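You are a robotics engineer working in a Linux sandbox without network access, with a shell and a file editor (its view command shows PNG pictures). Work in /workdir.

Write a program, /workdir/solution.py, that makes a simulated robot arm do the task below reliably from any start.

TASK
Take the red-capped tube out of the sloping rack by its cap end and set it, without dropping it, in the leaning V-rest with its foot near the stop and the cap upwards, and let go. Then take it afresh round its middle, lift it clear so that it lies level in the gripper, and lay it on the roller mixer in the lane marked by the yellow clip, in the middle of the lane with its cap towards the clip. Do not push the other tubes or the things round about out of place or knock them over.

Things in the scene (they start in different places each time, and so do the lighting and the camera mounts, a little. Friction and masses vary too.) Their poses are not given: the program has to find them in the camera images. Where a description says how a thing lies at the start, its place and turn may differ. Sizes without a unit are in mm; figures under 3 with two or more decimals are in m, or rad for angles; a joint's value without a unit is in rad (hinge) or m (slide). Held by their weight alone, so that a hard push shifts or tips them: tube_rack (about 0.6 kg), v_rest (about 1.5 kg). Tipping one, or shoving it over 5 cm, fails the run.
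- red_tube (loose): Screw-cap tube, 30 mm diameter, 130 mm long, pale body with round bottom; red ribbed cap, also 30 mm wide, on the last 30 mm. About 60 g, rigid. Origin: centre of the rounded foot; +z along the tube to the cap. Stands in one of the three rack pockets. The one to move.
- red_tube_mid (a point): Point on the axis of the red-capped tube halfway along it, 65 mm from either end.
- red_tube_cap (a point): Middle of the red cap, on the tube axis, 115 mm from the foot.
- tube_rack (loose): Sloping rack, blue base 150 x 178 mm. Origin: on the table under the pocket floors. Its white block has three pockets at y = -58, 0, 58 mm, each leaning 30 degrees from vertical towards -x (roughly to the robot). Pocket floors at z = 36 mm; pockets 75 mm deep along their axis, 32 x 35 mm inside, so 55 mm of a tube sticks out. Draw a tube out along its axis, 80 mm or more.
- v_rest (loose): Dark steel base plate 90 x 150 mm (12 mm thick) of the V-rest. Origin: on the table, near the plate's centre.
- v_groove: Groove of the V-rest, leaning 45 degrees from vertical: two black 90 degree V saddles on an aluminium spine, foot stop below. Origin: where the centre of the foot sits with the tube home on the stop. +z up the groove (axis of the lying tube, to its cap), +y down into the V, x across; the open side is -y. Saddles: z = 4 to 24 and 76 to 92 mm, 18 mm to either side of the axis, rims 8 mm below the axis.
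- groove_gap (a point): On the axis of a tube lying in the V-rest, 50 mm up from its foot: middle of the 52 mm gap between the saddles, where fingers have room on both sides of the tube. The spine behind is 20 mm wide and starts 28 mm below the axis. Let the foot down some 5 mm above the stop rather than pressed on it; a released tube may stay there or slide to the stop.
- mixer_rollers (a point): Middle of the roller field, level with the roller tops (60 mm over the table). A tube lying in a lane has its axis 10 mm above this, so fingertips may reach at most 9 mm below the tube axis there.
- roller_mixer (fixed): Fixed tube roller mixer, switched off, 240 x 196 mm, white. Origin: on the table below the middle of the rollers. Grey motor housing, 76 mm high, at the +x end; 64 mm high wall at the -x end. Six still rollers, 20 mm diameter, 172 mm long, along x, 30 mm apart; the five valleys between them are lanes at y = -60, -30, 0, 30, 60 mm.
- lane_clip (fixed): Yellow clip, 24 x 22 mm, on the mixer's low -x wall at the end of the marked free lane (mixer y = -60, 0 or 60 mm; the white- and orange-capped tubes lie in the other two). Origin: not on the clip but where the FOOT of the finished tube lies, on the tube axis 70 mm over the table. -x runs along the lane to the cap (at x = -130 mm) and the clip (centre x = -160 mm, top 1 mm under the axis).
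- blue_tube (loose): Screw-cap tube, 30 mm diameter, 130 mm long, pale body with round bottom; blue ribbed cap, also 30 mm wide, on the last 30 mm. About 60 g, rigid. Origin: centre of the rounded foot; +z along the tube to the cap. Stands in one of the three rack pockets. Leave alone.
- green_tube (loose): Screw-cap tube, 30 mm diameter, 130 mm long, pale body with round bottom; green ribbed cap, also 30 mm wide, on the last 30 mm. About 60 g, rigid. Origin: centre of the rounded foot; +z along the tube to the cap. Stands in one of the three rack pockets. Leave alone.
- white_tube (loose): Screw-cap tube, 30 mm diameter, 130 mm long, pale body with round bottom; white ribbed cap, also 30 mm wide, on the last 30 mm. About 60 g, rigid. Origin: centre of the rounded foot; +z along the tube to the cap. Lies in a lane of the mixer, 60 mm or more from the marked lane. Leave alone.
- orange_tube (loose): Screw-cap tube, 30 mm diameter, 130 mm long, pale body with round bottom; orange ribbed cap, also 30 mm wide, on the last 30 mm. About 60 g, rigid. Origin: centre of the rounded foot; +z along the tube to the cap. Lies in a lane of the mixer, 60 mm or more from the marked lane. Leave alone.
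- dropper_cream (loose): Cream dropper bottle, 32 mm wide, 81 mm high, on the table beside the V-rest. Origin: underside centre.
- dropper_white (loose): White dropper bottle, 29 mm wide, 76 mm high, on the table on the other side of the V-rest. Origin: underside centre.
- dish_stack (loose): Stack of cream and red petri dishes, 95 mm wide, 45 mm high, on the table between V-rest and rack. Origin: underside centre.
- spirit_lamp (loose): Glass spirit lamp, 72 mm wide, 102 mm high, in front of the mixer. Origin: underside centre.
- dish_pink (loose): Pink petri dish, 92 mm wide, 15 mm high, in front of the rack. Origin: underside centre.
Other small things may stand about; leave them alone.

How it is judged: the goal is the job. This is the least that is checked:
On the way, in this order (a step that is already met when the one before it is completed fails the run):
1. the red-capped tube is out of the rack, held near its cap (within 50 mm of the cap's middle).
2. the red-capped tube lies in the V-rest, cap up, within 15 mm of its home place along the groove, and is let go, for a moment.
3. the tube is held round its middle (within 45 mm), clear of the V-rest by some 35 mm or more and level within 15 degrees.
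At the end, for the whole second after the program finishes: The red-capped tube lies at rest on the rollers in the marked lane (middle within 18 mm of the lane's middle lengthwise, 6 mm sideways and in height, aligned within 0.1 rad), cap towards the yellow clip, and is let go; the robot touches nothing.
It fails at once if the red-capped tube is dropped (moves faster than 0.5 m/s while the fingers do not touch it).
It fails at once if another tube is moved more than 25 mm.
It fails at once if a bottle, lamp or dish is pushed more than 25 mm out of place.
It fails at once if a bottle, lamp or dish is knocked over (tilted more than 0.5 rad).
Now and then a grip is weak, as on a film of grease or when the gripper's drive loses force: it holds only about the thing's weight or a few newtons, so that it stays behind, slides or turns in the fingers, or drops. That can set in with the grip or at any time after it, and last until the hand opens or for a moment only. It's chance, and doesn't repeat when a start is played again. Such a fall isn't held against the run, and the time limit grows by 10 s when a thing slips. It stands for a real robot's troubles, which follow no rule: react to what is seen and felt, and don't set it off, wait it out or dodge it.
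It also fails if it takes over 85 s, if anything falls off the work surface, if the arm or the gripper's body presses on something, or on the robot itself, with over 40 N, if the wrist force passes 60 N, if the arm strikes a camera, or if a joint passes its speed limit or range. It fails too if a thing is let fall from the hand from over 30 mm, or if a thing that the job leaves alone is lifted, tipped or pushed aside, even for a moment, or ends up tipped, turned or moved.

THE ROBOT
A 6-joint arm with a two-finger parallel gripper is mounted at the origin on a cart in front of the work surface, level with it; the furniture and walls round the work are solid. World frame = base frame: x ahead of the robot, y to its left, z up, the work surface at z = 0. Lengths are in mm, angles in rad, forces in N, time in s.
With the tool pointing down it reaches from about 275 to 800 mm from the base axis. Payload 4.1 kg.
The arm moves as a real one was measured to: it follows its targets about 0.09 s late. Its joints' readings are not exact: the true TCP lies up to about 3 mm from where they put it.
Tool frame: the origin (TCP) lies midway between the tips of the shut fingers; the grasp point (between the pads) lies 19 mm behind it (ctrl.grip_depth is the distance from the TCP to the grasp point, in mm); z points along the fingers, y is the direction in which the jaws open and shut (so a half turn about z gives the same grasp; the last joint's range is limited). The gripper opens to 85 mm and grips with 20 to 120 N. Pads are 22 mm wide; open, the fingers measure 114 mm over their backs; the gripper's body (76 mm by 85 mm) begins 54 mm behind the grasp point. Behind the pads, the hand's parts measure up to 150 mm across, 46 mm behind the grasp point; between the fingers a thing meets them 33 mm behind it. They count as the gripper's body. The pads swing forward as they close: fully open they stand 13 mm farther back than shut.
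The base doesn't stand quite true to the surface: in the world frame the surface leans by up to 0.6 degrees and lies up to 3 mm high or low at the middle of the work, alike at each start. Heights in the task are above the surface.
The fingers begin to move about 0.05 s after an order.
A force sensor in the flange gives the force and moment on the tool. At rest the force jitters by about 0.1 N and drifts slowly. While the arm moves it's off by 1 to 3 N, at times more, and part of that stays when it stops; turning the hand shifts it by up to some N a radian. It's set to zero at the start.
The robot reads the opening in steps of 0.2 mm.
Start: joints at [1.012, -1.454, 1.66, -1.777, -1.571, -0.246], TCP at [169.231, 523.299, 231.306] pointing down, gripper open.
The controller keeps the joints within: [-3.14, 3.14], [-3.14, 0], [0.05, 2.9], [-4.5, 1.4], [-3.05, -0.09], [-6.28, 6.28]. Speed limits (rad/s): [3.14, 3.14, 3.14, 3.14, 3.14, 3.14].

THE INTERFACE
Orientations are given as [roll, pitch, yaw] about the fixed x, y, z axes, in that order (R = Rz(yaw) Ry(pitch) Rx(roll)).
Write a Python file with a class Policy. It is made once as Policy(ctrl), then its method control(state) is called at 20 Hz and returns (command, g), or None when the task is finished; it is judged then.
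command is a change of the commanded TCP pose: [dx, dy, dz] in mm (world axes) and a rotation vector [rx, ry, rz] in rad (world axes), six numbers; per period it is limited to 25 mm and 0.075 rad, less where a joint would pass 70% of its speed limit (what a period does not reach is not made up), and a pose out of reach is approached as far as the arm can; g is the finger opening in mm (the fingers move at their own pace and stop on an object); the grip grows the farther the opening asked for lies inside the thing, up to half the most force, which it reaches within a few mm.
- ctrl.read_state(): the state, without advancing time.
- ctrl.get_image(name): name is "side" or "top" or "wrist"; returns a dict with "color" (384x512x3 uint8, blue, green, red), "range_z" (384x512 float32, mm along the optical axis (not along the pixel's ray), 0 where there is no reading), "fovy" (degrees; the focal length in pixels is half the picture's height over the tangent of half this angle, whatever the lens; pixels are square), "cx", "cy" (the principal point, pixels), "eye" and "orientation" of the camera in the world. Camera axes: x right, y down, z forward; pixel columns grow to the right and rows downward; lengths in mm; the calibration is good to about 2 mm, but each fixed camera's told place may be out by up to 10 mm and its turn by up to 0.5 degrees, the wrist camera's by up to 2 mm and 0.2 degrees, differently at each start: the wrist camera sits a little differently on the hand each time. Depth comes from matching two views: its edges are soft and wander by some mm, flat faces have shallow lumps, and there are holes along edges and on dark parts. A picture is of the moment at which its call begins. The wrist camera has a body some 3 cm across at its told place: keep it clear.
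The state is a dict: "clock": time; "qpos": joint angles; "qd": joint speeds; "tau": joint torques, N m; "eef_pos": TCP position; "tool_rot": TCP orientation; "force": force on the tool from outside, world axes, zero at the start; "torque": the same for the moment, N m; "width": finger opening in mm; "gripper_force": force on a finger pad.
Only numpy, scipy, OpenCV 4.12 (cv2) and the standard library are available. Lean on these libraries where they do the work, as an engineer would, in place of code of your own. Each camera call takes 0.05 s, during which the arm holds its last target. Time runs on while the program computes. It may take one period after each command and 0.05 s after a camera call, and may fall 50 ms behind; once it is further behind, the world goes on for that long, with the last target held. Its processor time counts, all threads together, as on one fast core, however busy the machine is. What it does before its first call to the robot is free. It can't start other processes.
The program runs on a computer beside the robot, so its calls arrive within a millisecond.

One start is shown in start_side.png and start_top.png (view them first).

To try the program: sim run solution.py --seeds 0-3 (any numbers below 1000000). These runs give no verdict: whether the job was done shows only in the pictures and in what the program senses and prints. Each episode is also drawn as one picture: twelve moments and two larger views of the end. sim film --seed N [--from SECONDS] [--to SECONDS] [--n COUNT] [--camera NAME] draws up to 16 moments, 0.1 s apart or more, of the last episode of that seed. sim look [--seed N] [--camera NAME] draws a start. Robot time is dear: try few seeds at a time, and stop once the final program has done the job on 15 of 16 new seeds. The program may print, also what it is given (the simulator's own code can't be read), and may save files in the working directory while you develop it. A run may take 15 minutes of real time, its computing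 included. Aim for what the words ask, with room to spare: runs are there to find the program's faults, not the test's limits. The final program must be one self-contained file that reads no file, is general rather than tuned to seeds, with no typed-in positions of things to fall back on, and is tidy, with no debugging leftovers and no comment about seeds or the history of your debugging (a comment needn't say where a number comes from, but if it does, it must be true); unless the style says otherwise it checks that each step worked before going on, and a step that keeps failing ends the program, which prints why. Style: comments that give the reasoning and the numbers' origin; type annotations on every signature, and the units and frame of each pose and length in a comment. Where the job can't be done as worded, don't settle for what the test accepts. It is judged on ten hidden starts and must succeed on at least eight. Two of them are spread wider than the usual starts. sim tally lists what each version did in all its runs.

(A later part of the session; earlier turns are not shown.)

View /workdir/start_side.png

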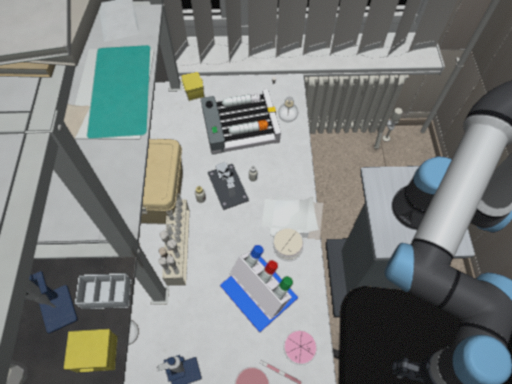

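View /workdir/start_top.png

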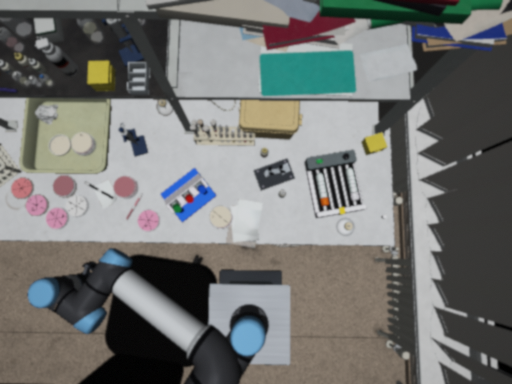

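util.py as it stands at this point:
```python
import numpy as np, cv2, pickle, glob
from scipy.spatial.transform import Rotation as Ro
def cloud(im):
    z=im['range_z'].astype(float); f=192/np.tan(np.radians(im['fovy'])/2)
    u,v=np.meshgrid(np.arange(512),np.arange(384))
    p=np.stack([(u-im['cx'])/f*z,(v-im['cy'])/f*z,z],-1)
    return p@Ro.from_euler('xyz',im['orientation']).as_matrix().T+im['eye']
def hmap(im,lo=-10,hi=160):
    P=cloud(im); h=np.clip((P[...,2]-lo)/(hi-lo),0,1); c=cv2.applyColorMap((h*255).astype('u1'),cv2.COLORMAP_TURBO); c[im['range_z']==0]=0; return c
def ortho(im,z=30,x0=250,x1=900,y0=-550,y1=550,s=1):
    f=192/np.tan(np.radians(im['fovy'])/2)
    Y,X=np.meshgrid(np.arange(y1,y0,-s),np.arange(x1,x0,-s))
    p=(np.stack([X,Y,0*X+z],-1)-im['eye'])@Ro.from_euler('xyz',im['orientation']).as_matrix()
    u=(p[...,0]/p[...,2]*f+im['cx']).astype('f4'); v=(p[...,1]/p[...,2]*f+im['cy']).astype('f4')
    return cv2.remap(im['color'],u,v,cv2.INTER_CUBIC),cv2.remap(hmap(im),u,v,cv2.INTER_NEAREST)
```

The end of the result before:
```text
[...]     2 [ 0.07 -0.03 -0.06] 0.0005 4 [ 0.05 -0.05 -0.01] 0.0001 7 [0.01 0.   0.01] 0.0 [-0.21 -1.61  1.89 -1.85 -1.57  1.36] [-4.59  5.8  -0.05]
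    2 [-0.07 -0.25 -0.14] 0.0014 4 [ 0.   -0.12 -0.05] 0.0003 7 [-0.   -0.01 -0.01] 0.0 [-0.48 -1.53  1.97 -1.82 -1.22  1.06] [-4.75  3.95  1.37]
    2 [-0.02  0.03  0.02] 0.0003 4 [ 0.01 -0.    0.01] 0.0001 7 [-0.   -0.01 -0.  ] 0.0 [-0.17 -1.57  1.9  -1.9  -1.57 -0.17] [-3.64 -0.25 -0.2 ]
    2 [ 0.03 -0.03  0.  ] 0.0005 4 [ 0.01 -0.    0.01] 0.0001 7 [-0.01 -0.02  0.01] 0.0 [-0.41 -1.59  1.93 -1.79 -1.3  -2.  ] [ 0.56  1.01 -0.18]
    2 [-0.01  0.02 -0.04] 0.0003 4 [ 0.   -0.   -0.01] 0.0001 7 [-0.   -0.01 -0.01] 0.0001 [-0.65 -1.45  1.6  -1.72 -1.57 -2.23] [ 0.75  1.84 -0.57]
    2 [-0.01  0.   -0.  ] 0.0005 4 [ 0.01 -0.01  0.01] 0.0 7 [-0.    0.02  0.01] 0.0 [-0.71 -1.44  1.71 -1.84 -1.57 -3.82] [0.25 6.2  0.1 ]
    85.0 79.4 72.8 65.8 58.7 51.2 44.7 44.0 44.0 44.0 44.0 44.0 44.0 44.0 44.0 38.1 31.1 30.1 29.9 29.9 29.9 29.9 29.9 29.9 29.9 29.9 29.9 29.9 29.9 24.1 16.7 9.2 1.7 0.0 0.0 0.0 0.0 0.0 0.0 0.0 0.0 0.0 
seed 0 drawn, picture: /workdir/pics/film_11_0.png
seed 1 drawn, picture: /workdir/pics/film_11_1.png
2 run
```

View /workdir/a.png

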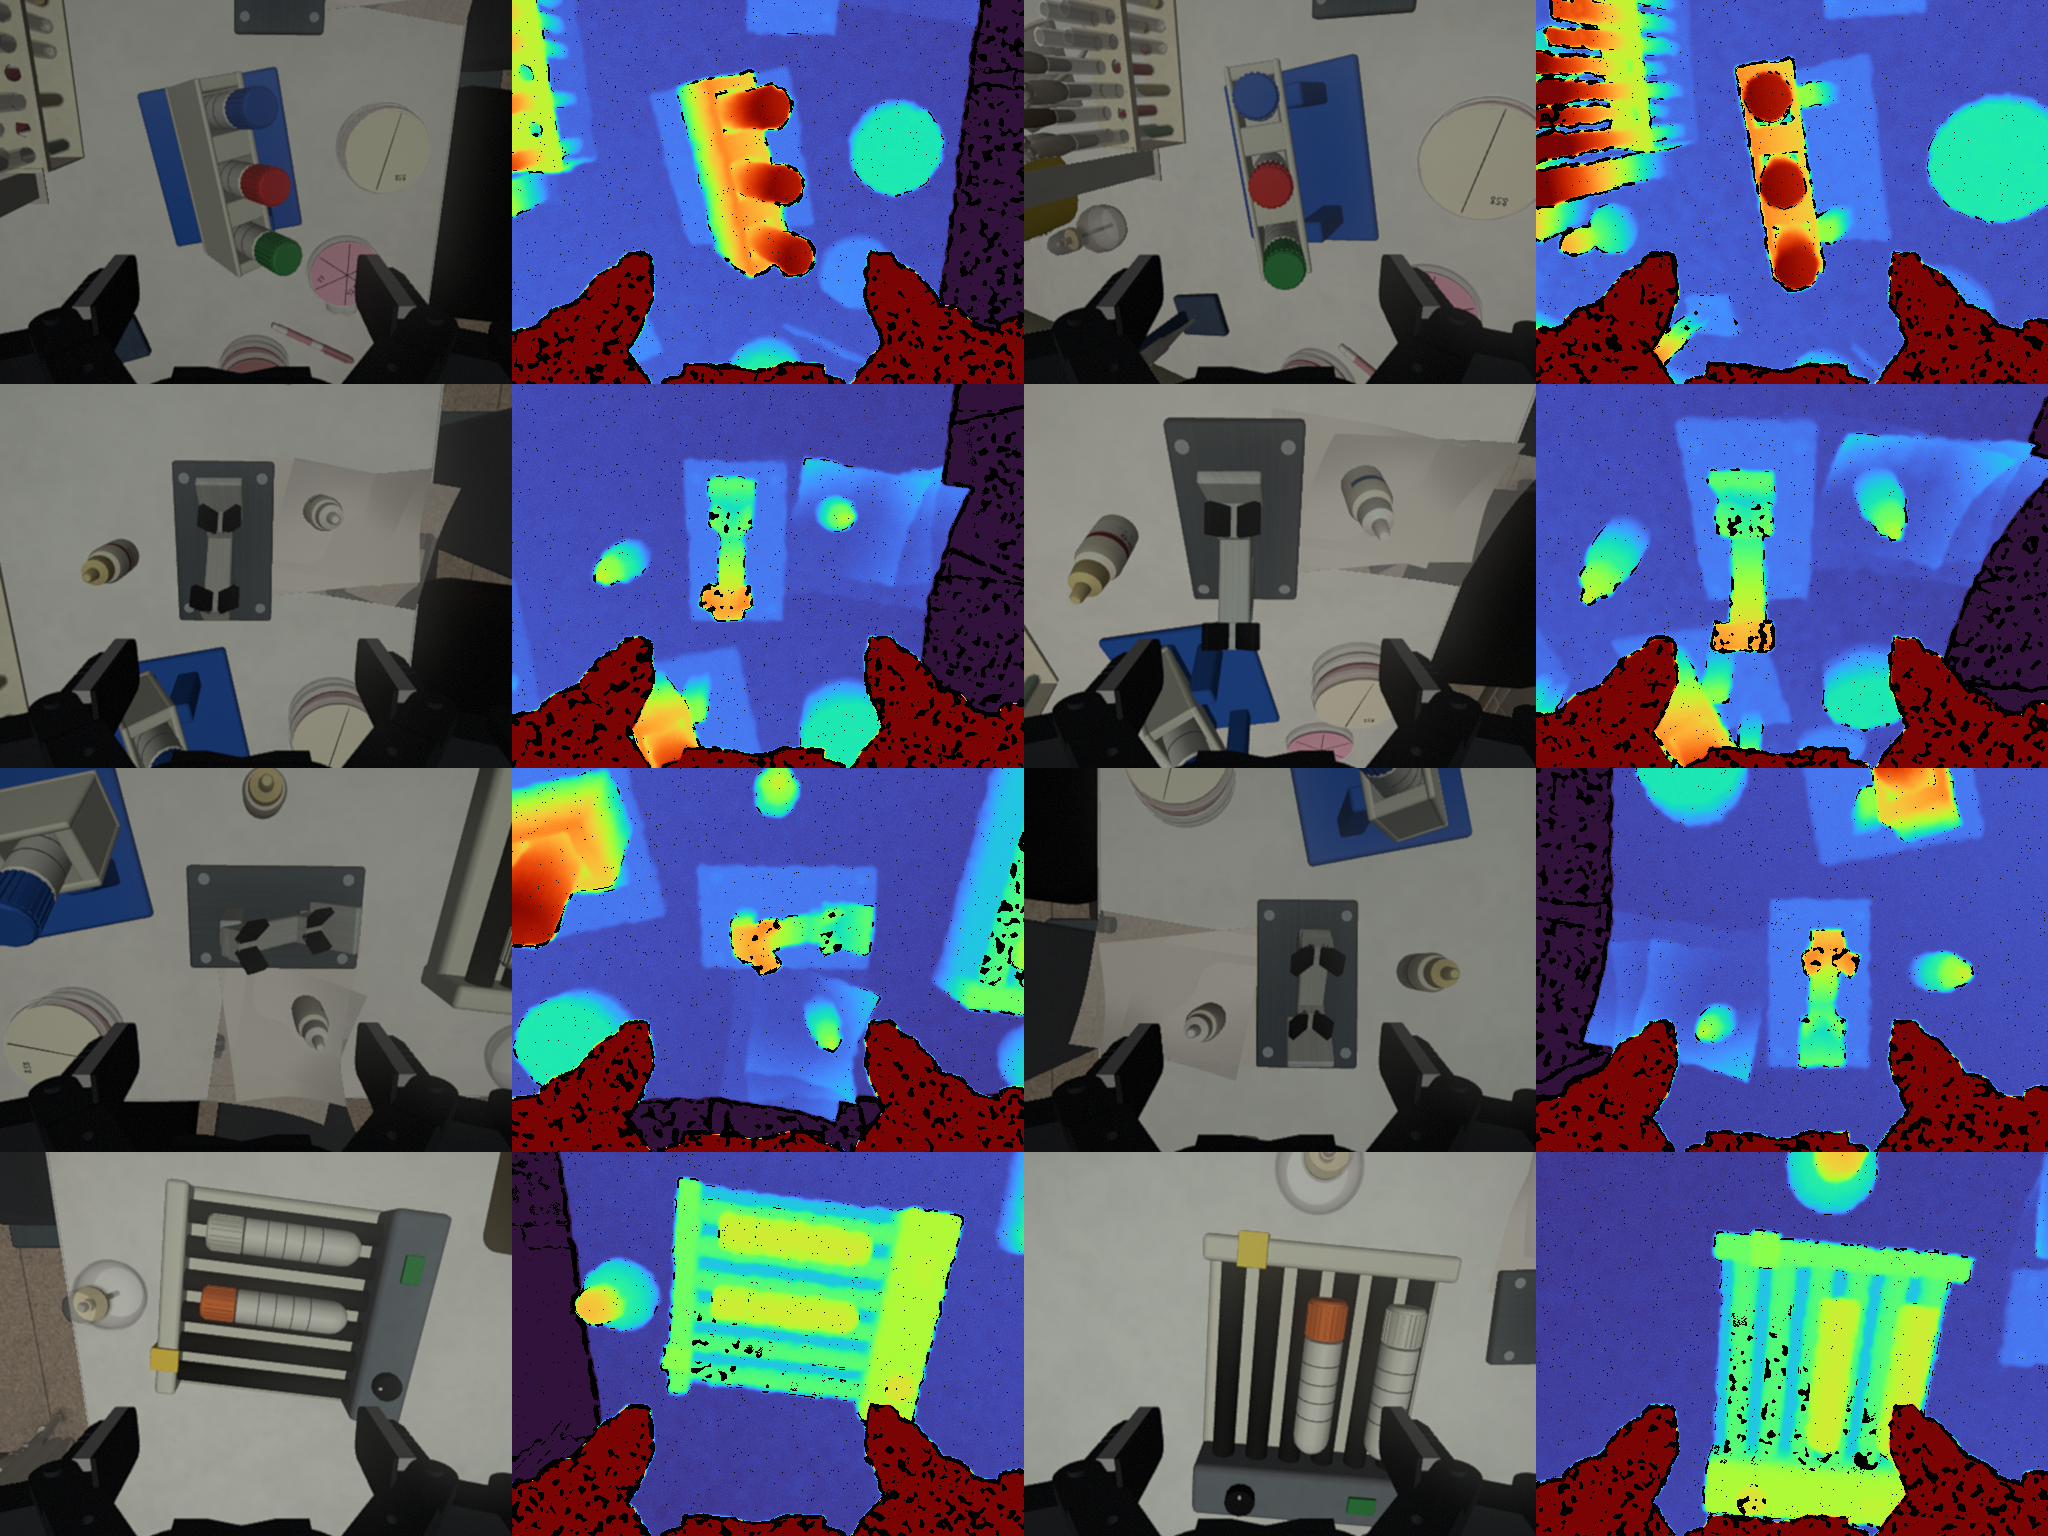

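```bash
cd /workdir; cat > an1.py <<'E'
from util import *
np.set_printoptions(precision=2,suppress=True,linewidth=160)
D=[pickle.load(open(f,'rb')) for f in sorted(glob.glob('d/q_*'))]
def plane(im):
    P=cloud(im)[im['range_z']>0]; P=P[abs(P[:,2])<8]
    A=np.c_[(P[:,0]-500)/1000,P[:,1]/1000,np.ones(len(P))]; m=np.ones(len(P),bool)
    for t in(4,2,1.5,1.5):
        c=np.linalg.lstsq(A[m],P[m,2],rcond=None)[0]; r=P[:,2]-A@c; m=abs(r)<t
    return c,r[m].std(),np.median(P[m],0)
def ray(im,uv,z):
    f=192/np.tan(np.radians(im['fovy'])/2); uv=np.atleast_2d(uv)
    d=np.c_[(uv[:,0]-im['cx'])/f,(uv[:,1]-im['cy'])/f,np.ones(len(uv))]@Ro.from_euler('xyz',im['orientation']).as_matrix().T
    return im['eye']+d*((z-im['eye'][2])/d[:,2])[:,None]
if __name__=='__main__':
  for d in D:
    for k in ['r0','r1','v0','v1','v2','v3','m0','m1']: print(k,*plane(d[k]))
  rows=[]
  for d in D:
    row=[]
    c=np.median(cloud(d['v0'])[150:170,215:225].reshape(-1,3),0)
    for k in ['v0','v1','v2','v3']:
        z=np.median(plane(d[k])[2][2])
        row.append(ortho(d[k],z+12,c[0]-80,c[0]+80,c[1]-110,c[1]+110,.45)[0])
    rows.append(np.hstack([r[:350,:485] for r in row]))
  rows.append(cv2.resize(np.hstack([D[0][k]['color'] for k in('w44','w30','w0')]),(1940,485)))
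  rows.append(cv2.resize(np.hstack([D[1][k]['color'] for k in('w44','w30','w0')]),(1940,485)))
  cv2.imwrite('a.png',cv2.convertScaleAbs(np.vstack(rows),alpha=1.4))
E
python3 an1.py
```

View /workdir/a.png

```text
r0 [6.98 9.02 2.41] 0.7000383693948424 [561.31 243.34   4.98]
r1 [6.1  5.29 4.21] 0.6950457935663814 [493.21 246.13   5.68]
v0 [7.32 9.26 2.91] 0.686965872136022 [565.67  -3.14   3.49]
v1 [10.41  8.06  3.16] 0.6797198174093566 [557.91  32.15   3.9 ]
v2 [5.16 9.49 2.72] 0.6822033138463157 [503.27  47.59   3.17]
v3 [7.36 6.37 2.95] 0.6752828590107058 [552.61  96.63   3.68]
m0 [5.68 5.58 2.81] 0.7012818196899554 [ 542.57 -288.75    1.58]
m1 [7.82 5.2  2.62] 0.6826877643480112 [ 456.17 -341.05    0.85]
r0 [8.65 8.83 2.72] 0.7012177013020452 [495.02 189.66   4.86]
r1 [7.95 5.04 3.73] 0.7025725394414509 [511.78 212.05   5.16]
v0 [9.75 8.6  3.57] 0.6841901711176405 [539.16 -39.33   3.95]
v1 [12.65  7.7   3.69] 0.6709174062992361 [535.08 -41.26   4.01]
v2 [ 5.51 10.87  3.37] 0.6800572825303463 [519.39  61.85   4.  ]
v3 [5.61 6.34 3.24] 0.6683363331063708 [549.39  51.21   3.68]
m0 [3.9  5.37 3.25] 0.6973522615074121 [ 592.55 -383.78    1.58]
m1 [7.88 2.85 2.2 ] 0.676863875019617 [ 501.46 -405.48    1.2 ]
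```

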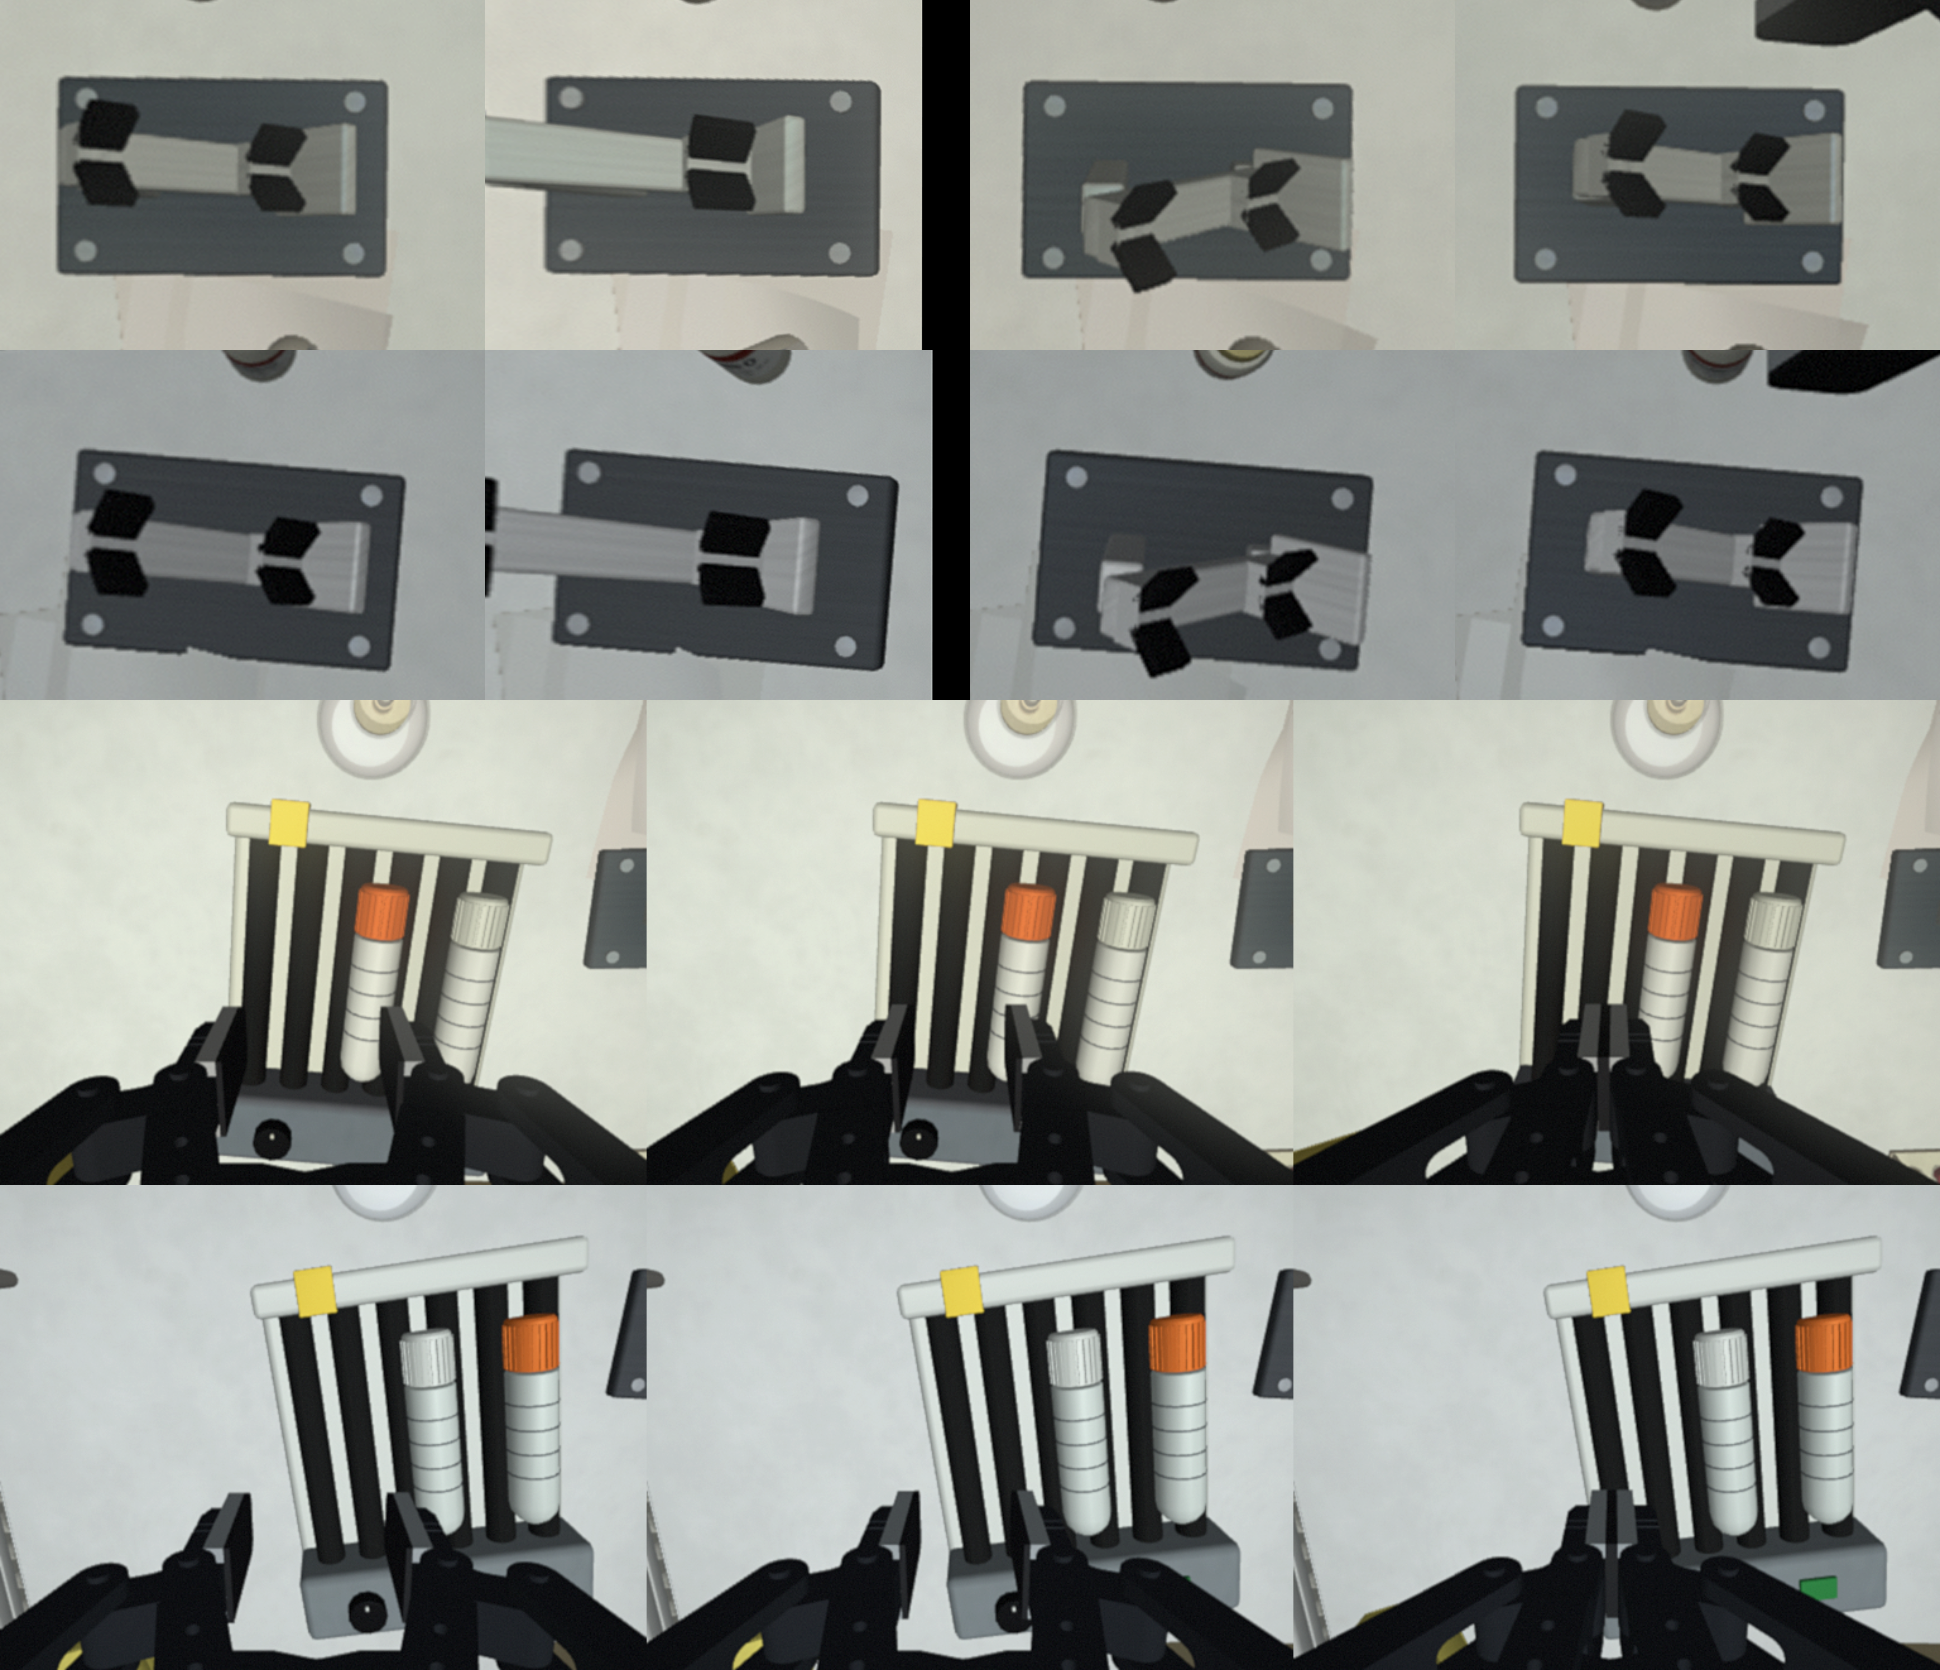

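```bash
cd /workdir; cat > an2.py <<'E'
from an1 import *
from scipy.optimize import least_squares
from scipy.ndimage import map_coordinates
F=192/np.tan(np.radians(55.063883815676036)/2)
def proj(im,P):
    p=(P-im['eye'])@Ro.from_euler('xyz',im['orientation']).as_matrix(); return p[:,:2]/p[:,2:]*F+[im['cx'],im['cy']]
def fit(im,ch,segs,place,x,reach=(10,4,2.5),n=20,draw=None):
    segs=np.array(segs,float); t=np.linspace(.1,.9,n)[None,:,None]
    P=(segs[:,:1]*(1-t)+segs[:,1:]*t).reshape(-1,3); T=np.repeat(segs[:,1]-segs[:,0],n,0)*.01
    for r in reach:
        uv=proj(im,place(x,P)); tg=proj(im,place(x,P+T))-uv; tg/=np.linalg.norm(tg,axis=1)[:,None]; N=np.c_[-tg[:,1],tg[:,0]]
        o=np.arange(-r,r+.1,.25); S=uv[:,None]+o[None,:,None]*N[:,None]
        pr=map_coordinates(ch,[S[...,1],S[...,0]],order=3,mode='nearest'); g=abs(np.gradient(pr,.25,axis=1)); k=g.argmax(1); ok=g.max(1)>6
        E=uv+o[k][:,None]*N
        s=least_squares(lambda x:((proj(im,place(x,P))-E)*N).sum(1)[ok],x,loss='cauchy',f_scale=.5); x=s.x
    res=((proj(im,place(x,P))-E)*N).sum(1).reshape(-1,n)
    return x,np.median(res,1)
def frame(im,x):
    c=plane(im)[0]; up=np.array([-c[0]/1e3,-c[1]/1e3,1]); up/=np.linalg.norm(up)
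    R=Ro.from_rotvec(np.cross([0,0,1],up))*Ro.from_euler('z',x[2])
    return R.as_matrix(),np.array([x[0],x[1],c@[(x[0]-500)/1e3,x[1]/1e3,1]])
def rect(a,b,h): C=[(-a,-b,h),(a,-b,h),(a,b,h),(-a,b,h)]; return [(C[i],C[(i+1)%4]) for i in range(4)]
def fitrect(im,ch,x,a,b,h):
    R0,p0=frame(im,[x[0],x[1],0])
    def place(y,P): return (Ro.from_euler('z',y[2]).apply(P*[y[3],y[4],1])+[y[0],y[1],0])@R0.T+p0
    y,res=fit(im,ch,rect(a,b,h),place,np.array([0,0,x[2],1,1.]))
    return np.array([x[0]+y[0],x[1]+y[1],y[2]]),y[3:]*[2*a,2*b],res
def side(Q,ax,lo,hi,s=3,col=None):
    img=np.full((int((hi[1]-lo[1])*s),int((hi[0]-lo[0])*s),3),255,'u1')
    for g in range(-200,201,10):
        c=(150,150,150) if g%50==0 else (225,225,225); c=(0,0,255) if g==0 else c
        cv2.line(img,(int((g-lo[0])*s),0),(int((g-lo[0])*s),2000),c); cv2.line(img,(0,int((hi[1]-g)*s)),(2000,int((hi[1]-g)*s)),c)
    u=((Q[:,ax[0]]-lo[0])*s).astype(int); v=((hi[1]-Q[:,ax[1]])*s).astype(int); m=(u>=0)&(u<img.shape[1])&(v>=0)&(v<img.shape[0])
    img[v[m],u[m]]=col[m]; return img
def pads(w,zt):
    S=[]
    for s in(-1,1):
        y=s*w/2; o=s*(w/2+6.5)
        S+=[((11,y,zt),(11,o,zt)),((11,y,zt),(-11,y,zt)),((11,y,zt),(11,y,zt-35)),((11,o,zt),(11,o,zt-15)),((-11,y,zt),(-11,y,zt-15))]
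    return S
if __name__=='__main__':
  out=[]
  for d in D:
    QV=[];CV=[];QR=[];CR=[]
    for k in['v0','v1','v2','v3']:
        im=d[k]; P=cloud(im); g=im['color'].mean(2); c=np.median(cloud(d['v0'])[150:170,215:225].reshape(-1,3),0)
        m=(im['range_z']>0)&(abs(P[...,2]-15)<3)&(g<.6*np.median(g))&(im['color'][...,0]<1.5*g)&(abs(P[...,0]-c[0])<70)&(abs(P[...,1]-c[1])<110)
        m=cv2.erode(m.astype('u1'),np.ones((3,3)))>0
        (x,y),(a,b),t=cv2.minAreaRect(P[m][:,:2].astype('f4')); t=np.radians(t if a<b else t-90)
        x,sz,res=fitrect(im,g,[x,y,t],45,75,12); print(k,x[:2],np.degrees(x[2]).round(2),sz,res)
        R,p=frame(im,x); m=(im['range_z']>0); Q=(P[m]-p)@R; QV.append(Q); CV.append(im['color'][m])
    for k in['r0','r1']:
        im=d[k]; P=cloud(im); C=im['color'].astype(float); g=C[...,0]-C[...,2]
        m=(im['range_z']>0)&(P[...,2]<25)&(g>35)&(P[...,1]<400); m=cv2.erode(m.astype('u1'),np.ones((3,3)))>0
        print('h',np.median(P[m][:,2])-plane(im)[2][2])
        (x,y),(a,b),t=cv2.minAreaRect(P[m][:,:2].astype('f4')); t=np.radians(t if a<b else t-90)
        x,sz,res=fitrect(im,g,[x,y,t],75,89,12); print(k,x[:2],np.degrees(x[2]).round(2),sz,res)
        R,p=frame(im,x); m=(im['range_z']>0); Q=(P[m]-p)@R; QR.append(Q); CR.append(im['color'][m])
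    for k,w,zt in[('v0',85.34,-13),('v2',85.34,-13),('m1',85.34,-13),('w44',44,-2.5),('w30',30,-1)]:
        im=d[k]; st=im.get('st',d['m1']['st']); R=Ro.from_euler('xyz',st['tool_rot']).as_matrix()
        print(k,*fit(im,im['color'].mean(2),pads(w,zt),lambda x,P:(P-x)@R.T+st['eef_pos'],np.zeros(3),reach=(7,3,2),n=8))
    QV,CV,QR,CR=map(np.vstack,(QV,CV,QR,CR)); m=abs(QV[:,0])<6; m2=(abs(QR[:,1])<7); m3=abs(QR[:,1]+29)<7
    out.append(np.hstack([side(QV[m],(1,2),(-90,-5),(90,165),4,CV[m]//2),side(QR[m2|m3],(0,2),(-100,-5),(100,165),4,CR[m2|m3]//2)]))
  cv2.imwrite('a.png',np.vstack(out))
E
python3 an2.py
```

View /workdir/a.png

```text
v0 [505.05  33.05] -0.51 [ 88.84 148.44] [-0.01 -0.03  0.   -0.01]
v1 [505.19  30.63] -0.67 [ 88.57 150.29] [ 0.06 -0.01  0.25  0.01]
v2 [503.37  35.07] -0.56 [ 88.99 148.6 ] [ 0.01  0.01 -0.   -0.02]
v3 [501.35  32.12] -0.58 [ 88.84 148.37] [ 0.01  0.01 -0.01 -0.06]
h 10.176083164245085
r0 [565.45 238.83] 10.59 [146.31 173.86] [-1.23 -0.01 -1.36  0.01]
h 9.84103569034454
r1 [530.32 232.53] 10.68 [168.85 173.5 ] [-0.04  0.71  0.1  -0.91]
v0 [ 0.72  1.86 -0.06] [ 1.74  0.   -1.88  0.23 -0.04 -1.99 -0.1  -0.28 -0.03 -0.01]
v2 [ 0.65  1.84 -0.12] [ 1.53 -0.07  0.1   0.23 -0.05 -2.03 -0.09 -0.58 -0.09  0.19]
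m1 [ 0.68  1.84 -0.  ] [ 1.81 -0.07  1.37  0.13 -0.16 -2.06 -0.22  0.39  0.14  0.17]
w44 [0.63 1.89 3.35] [ 0.05  1.42  0.44  0.05 -0.18 -0.05 -0.86  1.25  0.38 -0.01]
w30 [0.4  1.84 3.78] [ 0.01  1.31 -0.57 -0.95 -0.06 -0.01 -0.63 -1.39 -0.    0.23]
v0 [489.28 -27.46] -4.72 [ 88.72 148.1 ] [ 0.02  0.02  0.03 -0.  ]
v1 [1212.18  -94.34] -5.17 [ 1489.65 -3311.4 ] [  9.29  -0.58 -19.25   1.78]
v2 [488.92 -27.08] -4.69 [ 89.02 148.16] [-0.97 -0.01 -0.    0.01]
v3 [488.61 -28.9 ] -4.7 [ 88.68 148.13] [ 0.   -0.01  0.04  0.03]
h 11.421789981182968
r0 [604.61 285.56] -30.86 [145.76 173.62] [ 0.02  0.   -0.01 -0.  ]
h 10.703730538372156
r1 [601.9  285.38] -30.81 [145.8 174.3] [ 0.   -0.01 -0.11  0.  ]
v0 [ 1.06 -0.13  0.61] [ 2.45  0.13 -0.54  0.08 -0.17 -2.45 -0.26 -0.21 -0.09  0.54]
v2 [ 1.04 -0.15  0.51] [ 2.07  0.1   0.31  0.05 -0.19 -2.44 -0.35  0.58 -0.05  0.33]
m1 [ 0.92 -0.21  0.42] [ 0.63  0.    0.54  0.29 -0.2  -1.88 -0.51  1.09  0.08  0.08]
w44 [ 0.63 -0.19  4.12] [ 0.38  1.09 -1.28  0.2  -0.26  0.24 -1.36 -0.98  0.28  0.11]
w30 [ 0.79 -0.16  3.97] [ 0.28  0.8   1.19 -0.1  -0.29  0.1  -0.89  0.38  0.02  0.21]
```

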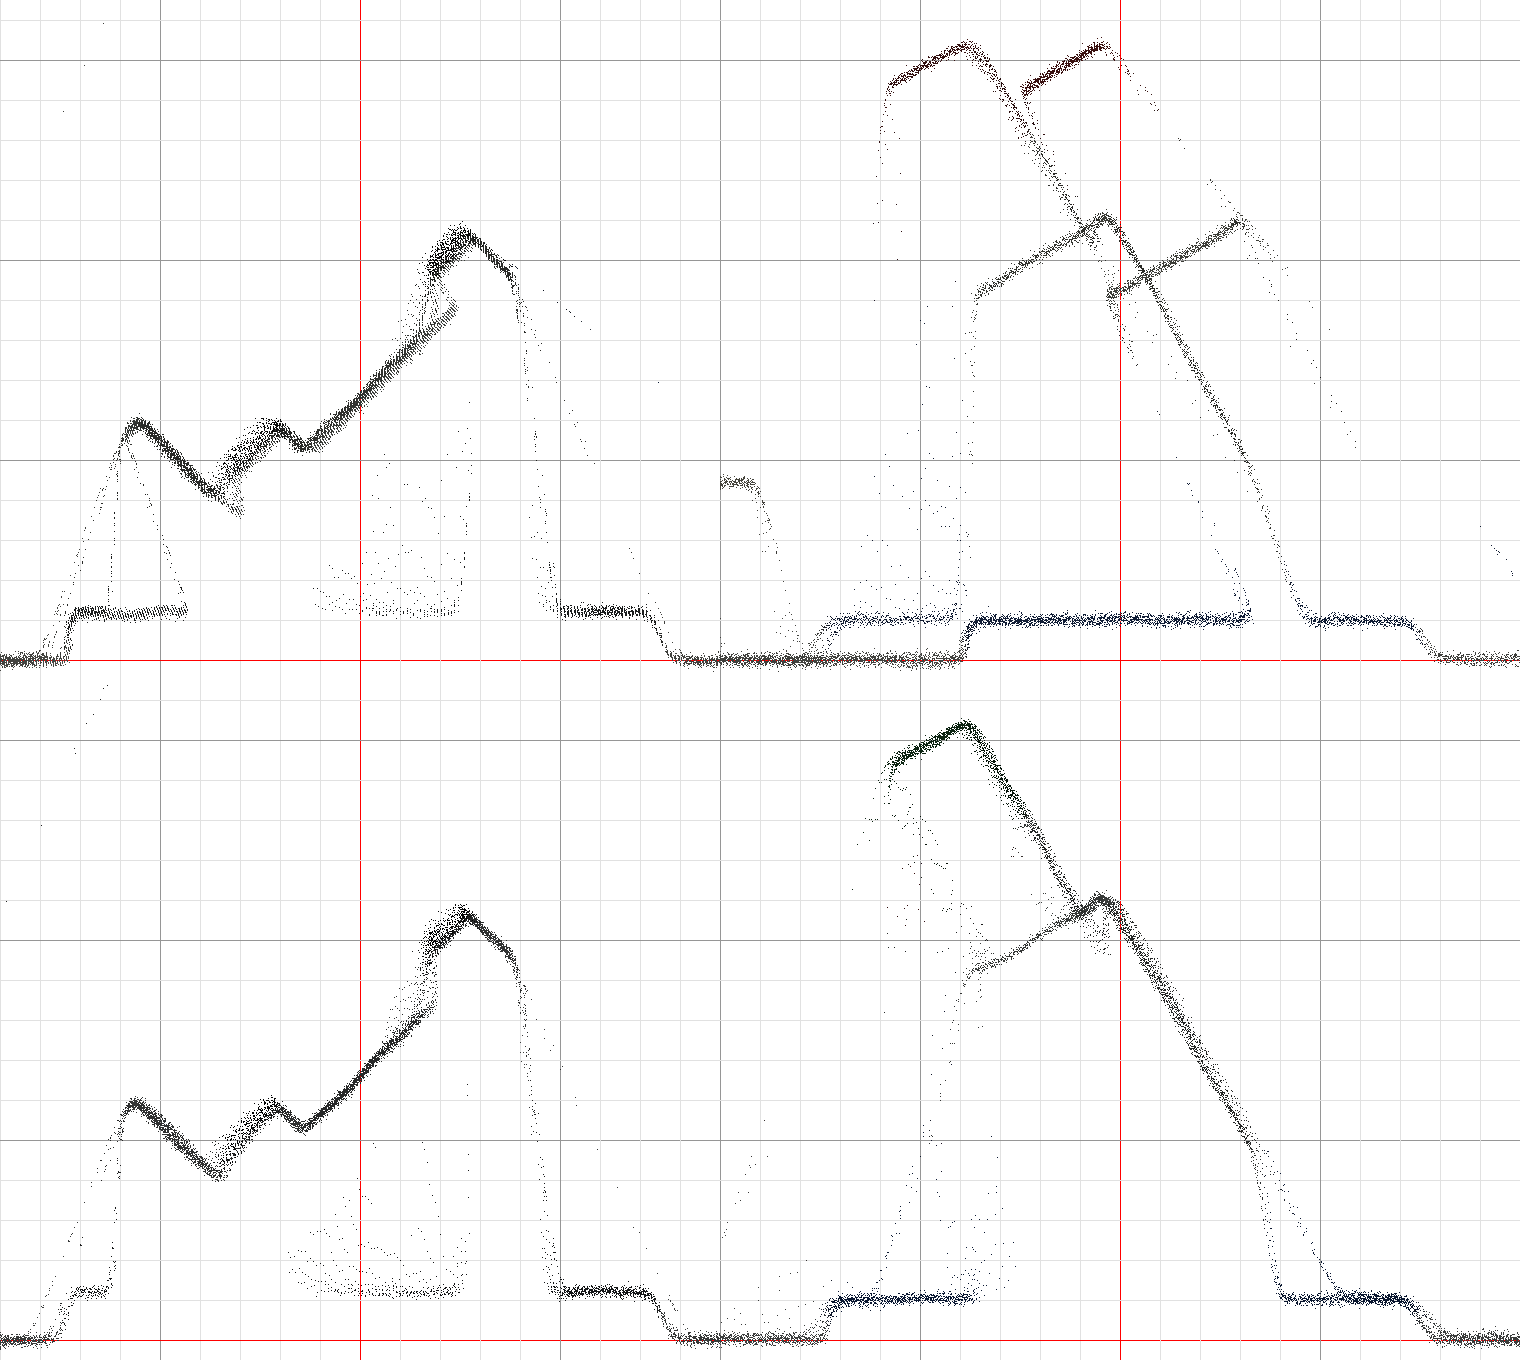

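```bash
cd /workdir; cat > an3.py <<'E'
from an2 import *
for d,x0 in zip(D,[(503.5,33,-.01),(489,-28,-.082)]):
    obs=[]
    for k in['v0','v1','v2','v3']:
        im=d[k]; R,p=frame(im,x0); g=im['color'].mean(2)
        S=np.array([[a*34.5,b*61,12] for a in(-1,1) for b in(-1,1)])
        for i,uv in enumerate(proj(im,S@R.T+p)):
            u,v=uv.round().astype(int); w=g[v-11:v+12,u-11:u+12]; bg=np.percentile(w,35); 
            n,l,s,c=cv2.connectedComponentsWithStats((w>bg+.5*(np.percentile(w[6:17,6:17],90)-bg)).astype('u1')); j=l[11,11]
            if j and abs(s[j,2]-s[j,3])<5 and s[j,2]<18 and w.min()>.55*bg: obs.append((k,i,c[j]+[u-11,v-11]))
    def res(x):
        r=[]
        for k,i,uv in obs:
            im=dict(d[k]); Rt=Ro.from_euler('xyz',im['st']['tool_rot'])
            im['eye']=im['eye']+Rt.apply(x[6:9]); im['orientation']=(Rt*Ro.from_rotvec(x[9:12])*Rt.inv()*Ro.from_euler('xyz',im['orientation'])).as_euler('xyz')
            P=Ro.from_rotvec([.007,-.007,0]).apply(Ro.from_euler('z',x[3]).apply([(-1,-1,1,1)[i]*x[4],(-1,1,-1,1)[i]*x[5],0]))+x[:3]
            r+=list(proj(im,P[None])[0]-uv)
        return np.r_[r,x[6:9]/1.2*.3,x[9:12]/.002*.3]
    s=least_squares(res,np.r_[x0[:2],15,x0[2],34,61,np.zeros(6)],x_scale=np.r_[1,1,1,.01,1,1,1,1,1,.003,.003,.003]); print(len(obs),s.x[:9],np.degrees(s.x[9:]),s.fun.std())
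    print([round(frame(d[k],x0)[1][2]+12,2) for k in['v0','v1','v2','v3']])
    # straightness of table edge and depth residual
    im=d['v0']; c=plane(im)[0]; P=cloud(im); r=P[...,2]-(c[0]*(P[...,0]-500)/1e3+c[1]*P[...,1]/1e3+c[2])
    for v in range(0,384,48): print(np.array([np.median((lambda w:w[abs(w)<3] if (abs(w)<3).mean()>.5 else [np.nan])(r[v:v+48,u:u+48])) for u in range(0,480,48)]))
    for k in('m0','m1'):
        im=d[k]; c=plane(im)[0]; P=cloud(im); r=P[...,2]-(c[0]*(P[...,0]-500)/1e3+c[1]*P[...,1]/1e3+c[2]); h=cv2.cvtColor(im['color'],cv2.COLOR_BGR2HSV).astype(int)
        m=cv2.erode(((abs(h[...,0]-25)<7)&(h[...,1]>120)&(r>60)&(r<75)&(P[...,0]<550)).astype('u1'),np.ones((9,9)))>0; print('clip',np.median(r[m]),np.median(P[m],0),np.median(h[m],0))
    h=cv2.cvtColor(d['r0']['color'],cv2.COLOR_BGR2HSV).astype(int);P=cloud(d['r0']);m=(P[...,2]>125)&(P[...,2]<165)&(h[...,1]>100)&((h[...,0]<12)|(h[...,0]>165)); print('red',np.percentile((h[m]+[90,0,0])%[180,256,256],[2,50,98],axis=0))
    h=cv2.cvtColor(d['m1']['color'],cv2.COLOR_BGR2HSV).astype(int);m=(h[...,1]>100)&((h[...,0]<18)|(h[...,0]>165))&(h[...,2]>50); print('orange',np.percentile((h[m]+[90,0,0])%[180,256,256],[2,50,98],axis=0))
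E
python3 an3.py
```

```text
15 [503.47  32.8   15.2   -0.01  34.15  60.22   0.65   1.92   0.65] [-0.03  0.05  0.05] 0.15529846116970547
[np.float64(15.24), np.float64(15.46), np.float64(15.05), np.float64(15.19)]
[ 0.1   0.05  0.07 -0.11 -0.01 -0.06 -0.14 -0.13 -0.09   nan]
[-0.04  0.   -0.   -0.08 -0.13  0.12 -0.07 -0.04 -0.11   nan]
[-0.07  0.06 -0.   -0.07   nan   nan   nan   nan   nan   nan]
[-0.01  0.07   nan  0.05   nan   nan  2.29   nan   nan   nan]
[ 0.08  0.06 -0.04 -0.02   nan   nan  0.4   0.48   nan   nan]
[-0.08 -0.05   nan -0.02 -0.21 -0.15 -0.07   nan   nan   nan]
[  nan   nan   nan   nan   nan -0.13   nan   nan   nan   nan]
[nan nan nan nan nan nan nan nan nan nan]
clip 68.77239937285749 [ 431.65 -261.5    69.74] [ 24. 171. 176.]
clip 69.04794979007926 [ 429.75 -263.67   69.75] [ 26. 150. 172.]
red [[ 89.   143.52  70.52]
 [ 90.   177.    99.  ]
 [ 92.   189.   109.  ]]
orange [[100.   118.    67.02]
 [100.   179.   139.  ]
 [101.   184.   166.  ]]
14 [488.98 -27.74  14.77  -0.08  34.13  60.26   0.86   0.11   0.47] [-0.05  0.07  0.04] 0.12066136692118264
[np.float64(15.22), np.float64(15.34), np.float64(15.0), np.float64(15.0)]
[  nan   nan   nan -0.06 -0.06 -0.1  -0.07 -0.06  0.04   nan]
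[ 0.03  0.04 -0.1   0.04  0.08 -0.02  0.02  0.05 -0.02   nan]
[-0.09  0.07  0.04 -0.04   nan   nan -0.02 -0.   -0.16   nan]
[ 0.06 -0.02   nan  0.03   nan   nan   nan   nan   nan   nan]
[ 0.04  0.02  0.   -0.03   nan   nan  2.36   nan   nan   nan]
[-0.02  0.01   nan -0.07  0.05  0.3   0.69   nan   nan   nan]
[  nan   nan   nan -0.06 -0.22 -0.14 -0.15 -0.06   nan   nan]
[  nan   nan   nan  0.13  0.06  0.15  0.07 -0.05   nan   nan]
clip 68.82840749755533 [ 448.31 -318.4    70.13] [ 25. 172. 138.]
clip 68.81501137272073 [ 447.06 -318.43   69.68] [ 26. 164. 158.]
red [[ 89. 187.  49.]
 [ 91. 216.  65.]
 [ 92. 241.  92.]]
orange [[ 99.   114.54  60.54]
 [102.   197.   126.  ]
 [102.   210.   160.  ]]
```

```bash
cd /workdir; cat > an4.py <<'E'
from an2 import *
out=[]
for d,x in zip(D,[(.7,1.85,0),(1,-.15,.5)]):
  row=[]
  for k,w,zt,u0 in[('v2',85.34,-13,60),('v2',85.34,-13,340),('w0',0,0,200)]:
    im=d[k]; st=im.get('st',d['m1']['st']); R=Ro.from_euler('xyz',st['tool_rot']).as_matrix()
    I=(255*(im['color'][230:330,u0:u0+100]/200.)**.6).clip(0,255).astype('u1'); I=cv2.resize(I,None,fx=6,fy=6,interpolation=cv2.INTER_CUBIC)
    for s in pads(w,zt):
        uv=(proj(im,(np.array(s)-x)@R.T+st['eef_pos'])-[u0,230]+.5)*6-.5
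        cv2.line(I,*[tuple(int(round(a)) for a in q) for q in uv],(0,0,255))
    row.append(I)
  out.append(np.hstack(row))
cv2.imwrite('a.png',np.vstack(out))
L=D[0]['log']; print(np.array([s['force'] for s in L[60:100]]))
E
python3 an4.py
```

View /workdir/a.png

```text
[[-6.23  2.52 -0.29]
 [-5.42  3.04  0.25]
 [-4.91  2.98 -0.42]
 [-4.89  3.76 -1.07]
 [-6.49  3.19 -0.32]
 [-6.64  2.84 -0.42]
 [-5.78  3.12  0.49]
 [-5.83  4.32  0.57]
 [-5.63  4.59 -1.17]
 [-5.34  5.03 -0.6 ]
 [-5.34  4.1  -1.15]
 [-5.95  4.67 -0.77]
 [-5.61  4.53 -1.26]
 [-4.36  5.34 -0.53]
 [-4.85  5.42 -0.29]
 [-4.9   5.38 -0.36]
 [-5.85  5.28  0.28]
 [-5.6   5.09 -0.74]
 [-5.49  5.66 -0.62]
 [-5.32  5.92 -0.29]
 [-5.18  5.87 -1.05]
 [-4.78  5.59 -0.33]
 [-5.13  5.48 -0.35]
 [-5.22  5.56 -0.54]
 [-5.49  5.81 -0.36]
 [-5.56  5.99 -0.21]
 [-5.33  5.64 -0.35]
 [-5.47  5.65 -0.48]
 [-5.21  5.89 -0.12]
 [-4.5   5.62 -0.23]
 [-3.52  4.86  0.57]
 [-3.24  4.84 -0.02]
 [-2.93  5.65  1.23]
 [-3.4   5.69  0.81]
 [-3.75  4.97  0.66]
 [-5.41  5.88 -0.08]
 [-5.86  4.48 -1.  ]
 [-7.02  4.83 -0.23]
 [-7.55  5.47 -1.34]
 [-6.32  6.41 -1.69]]
```

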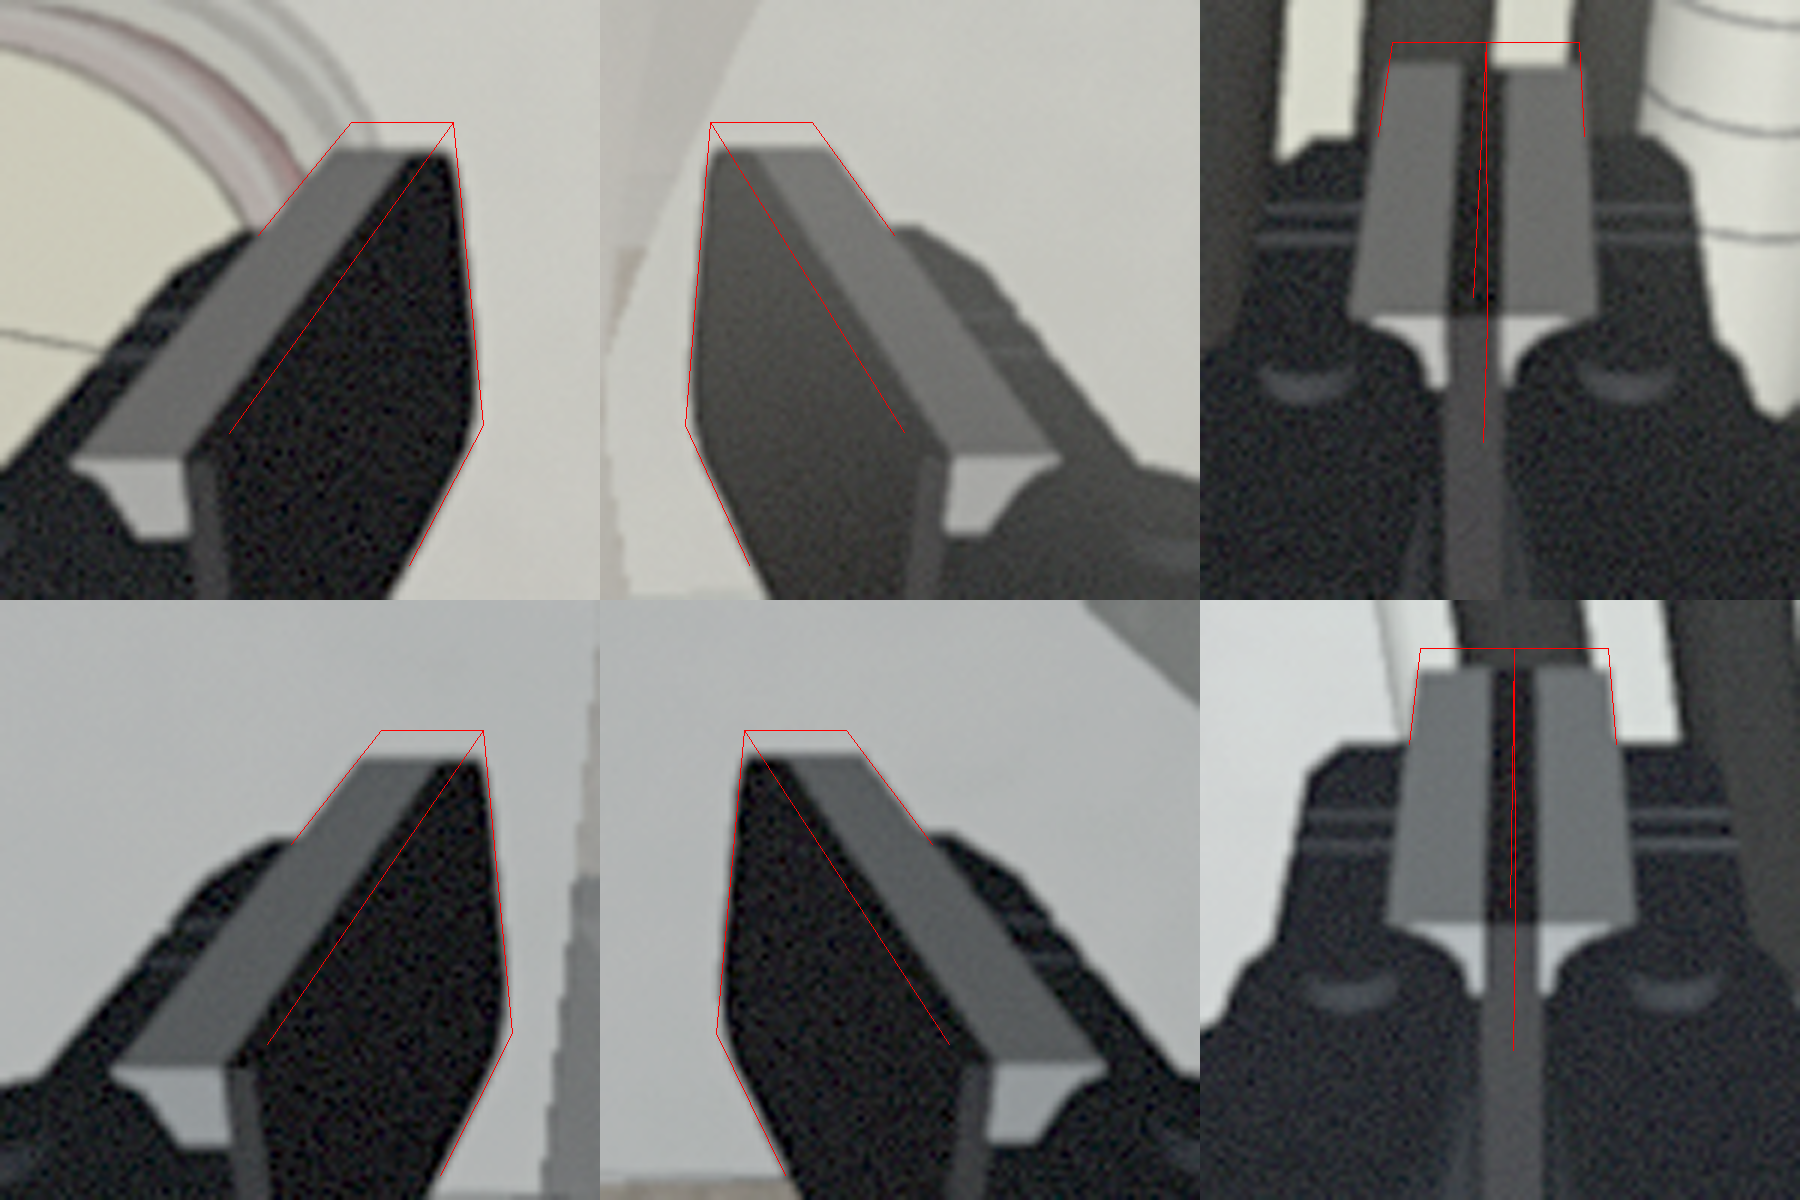

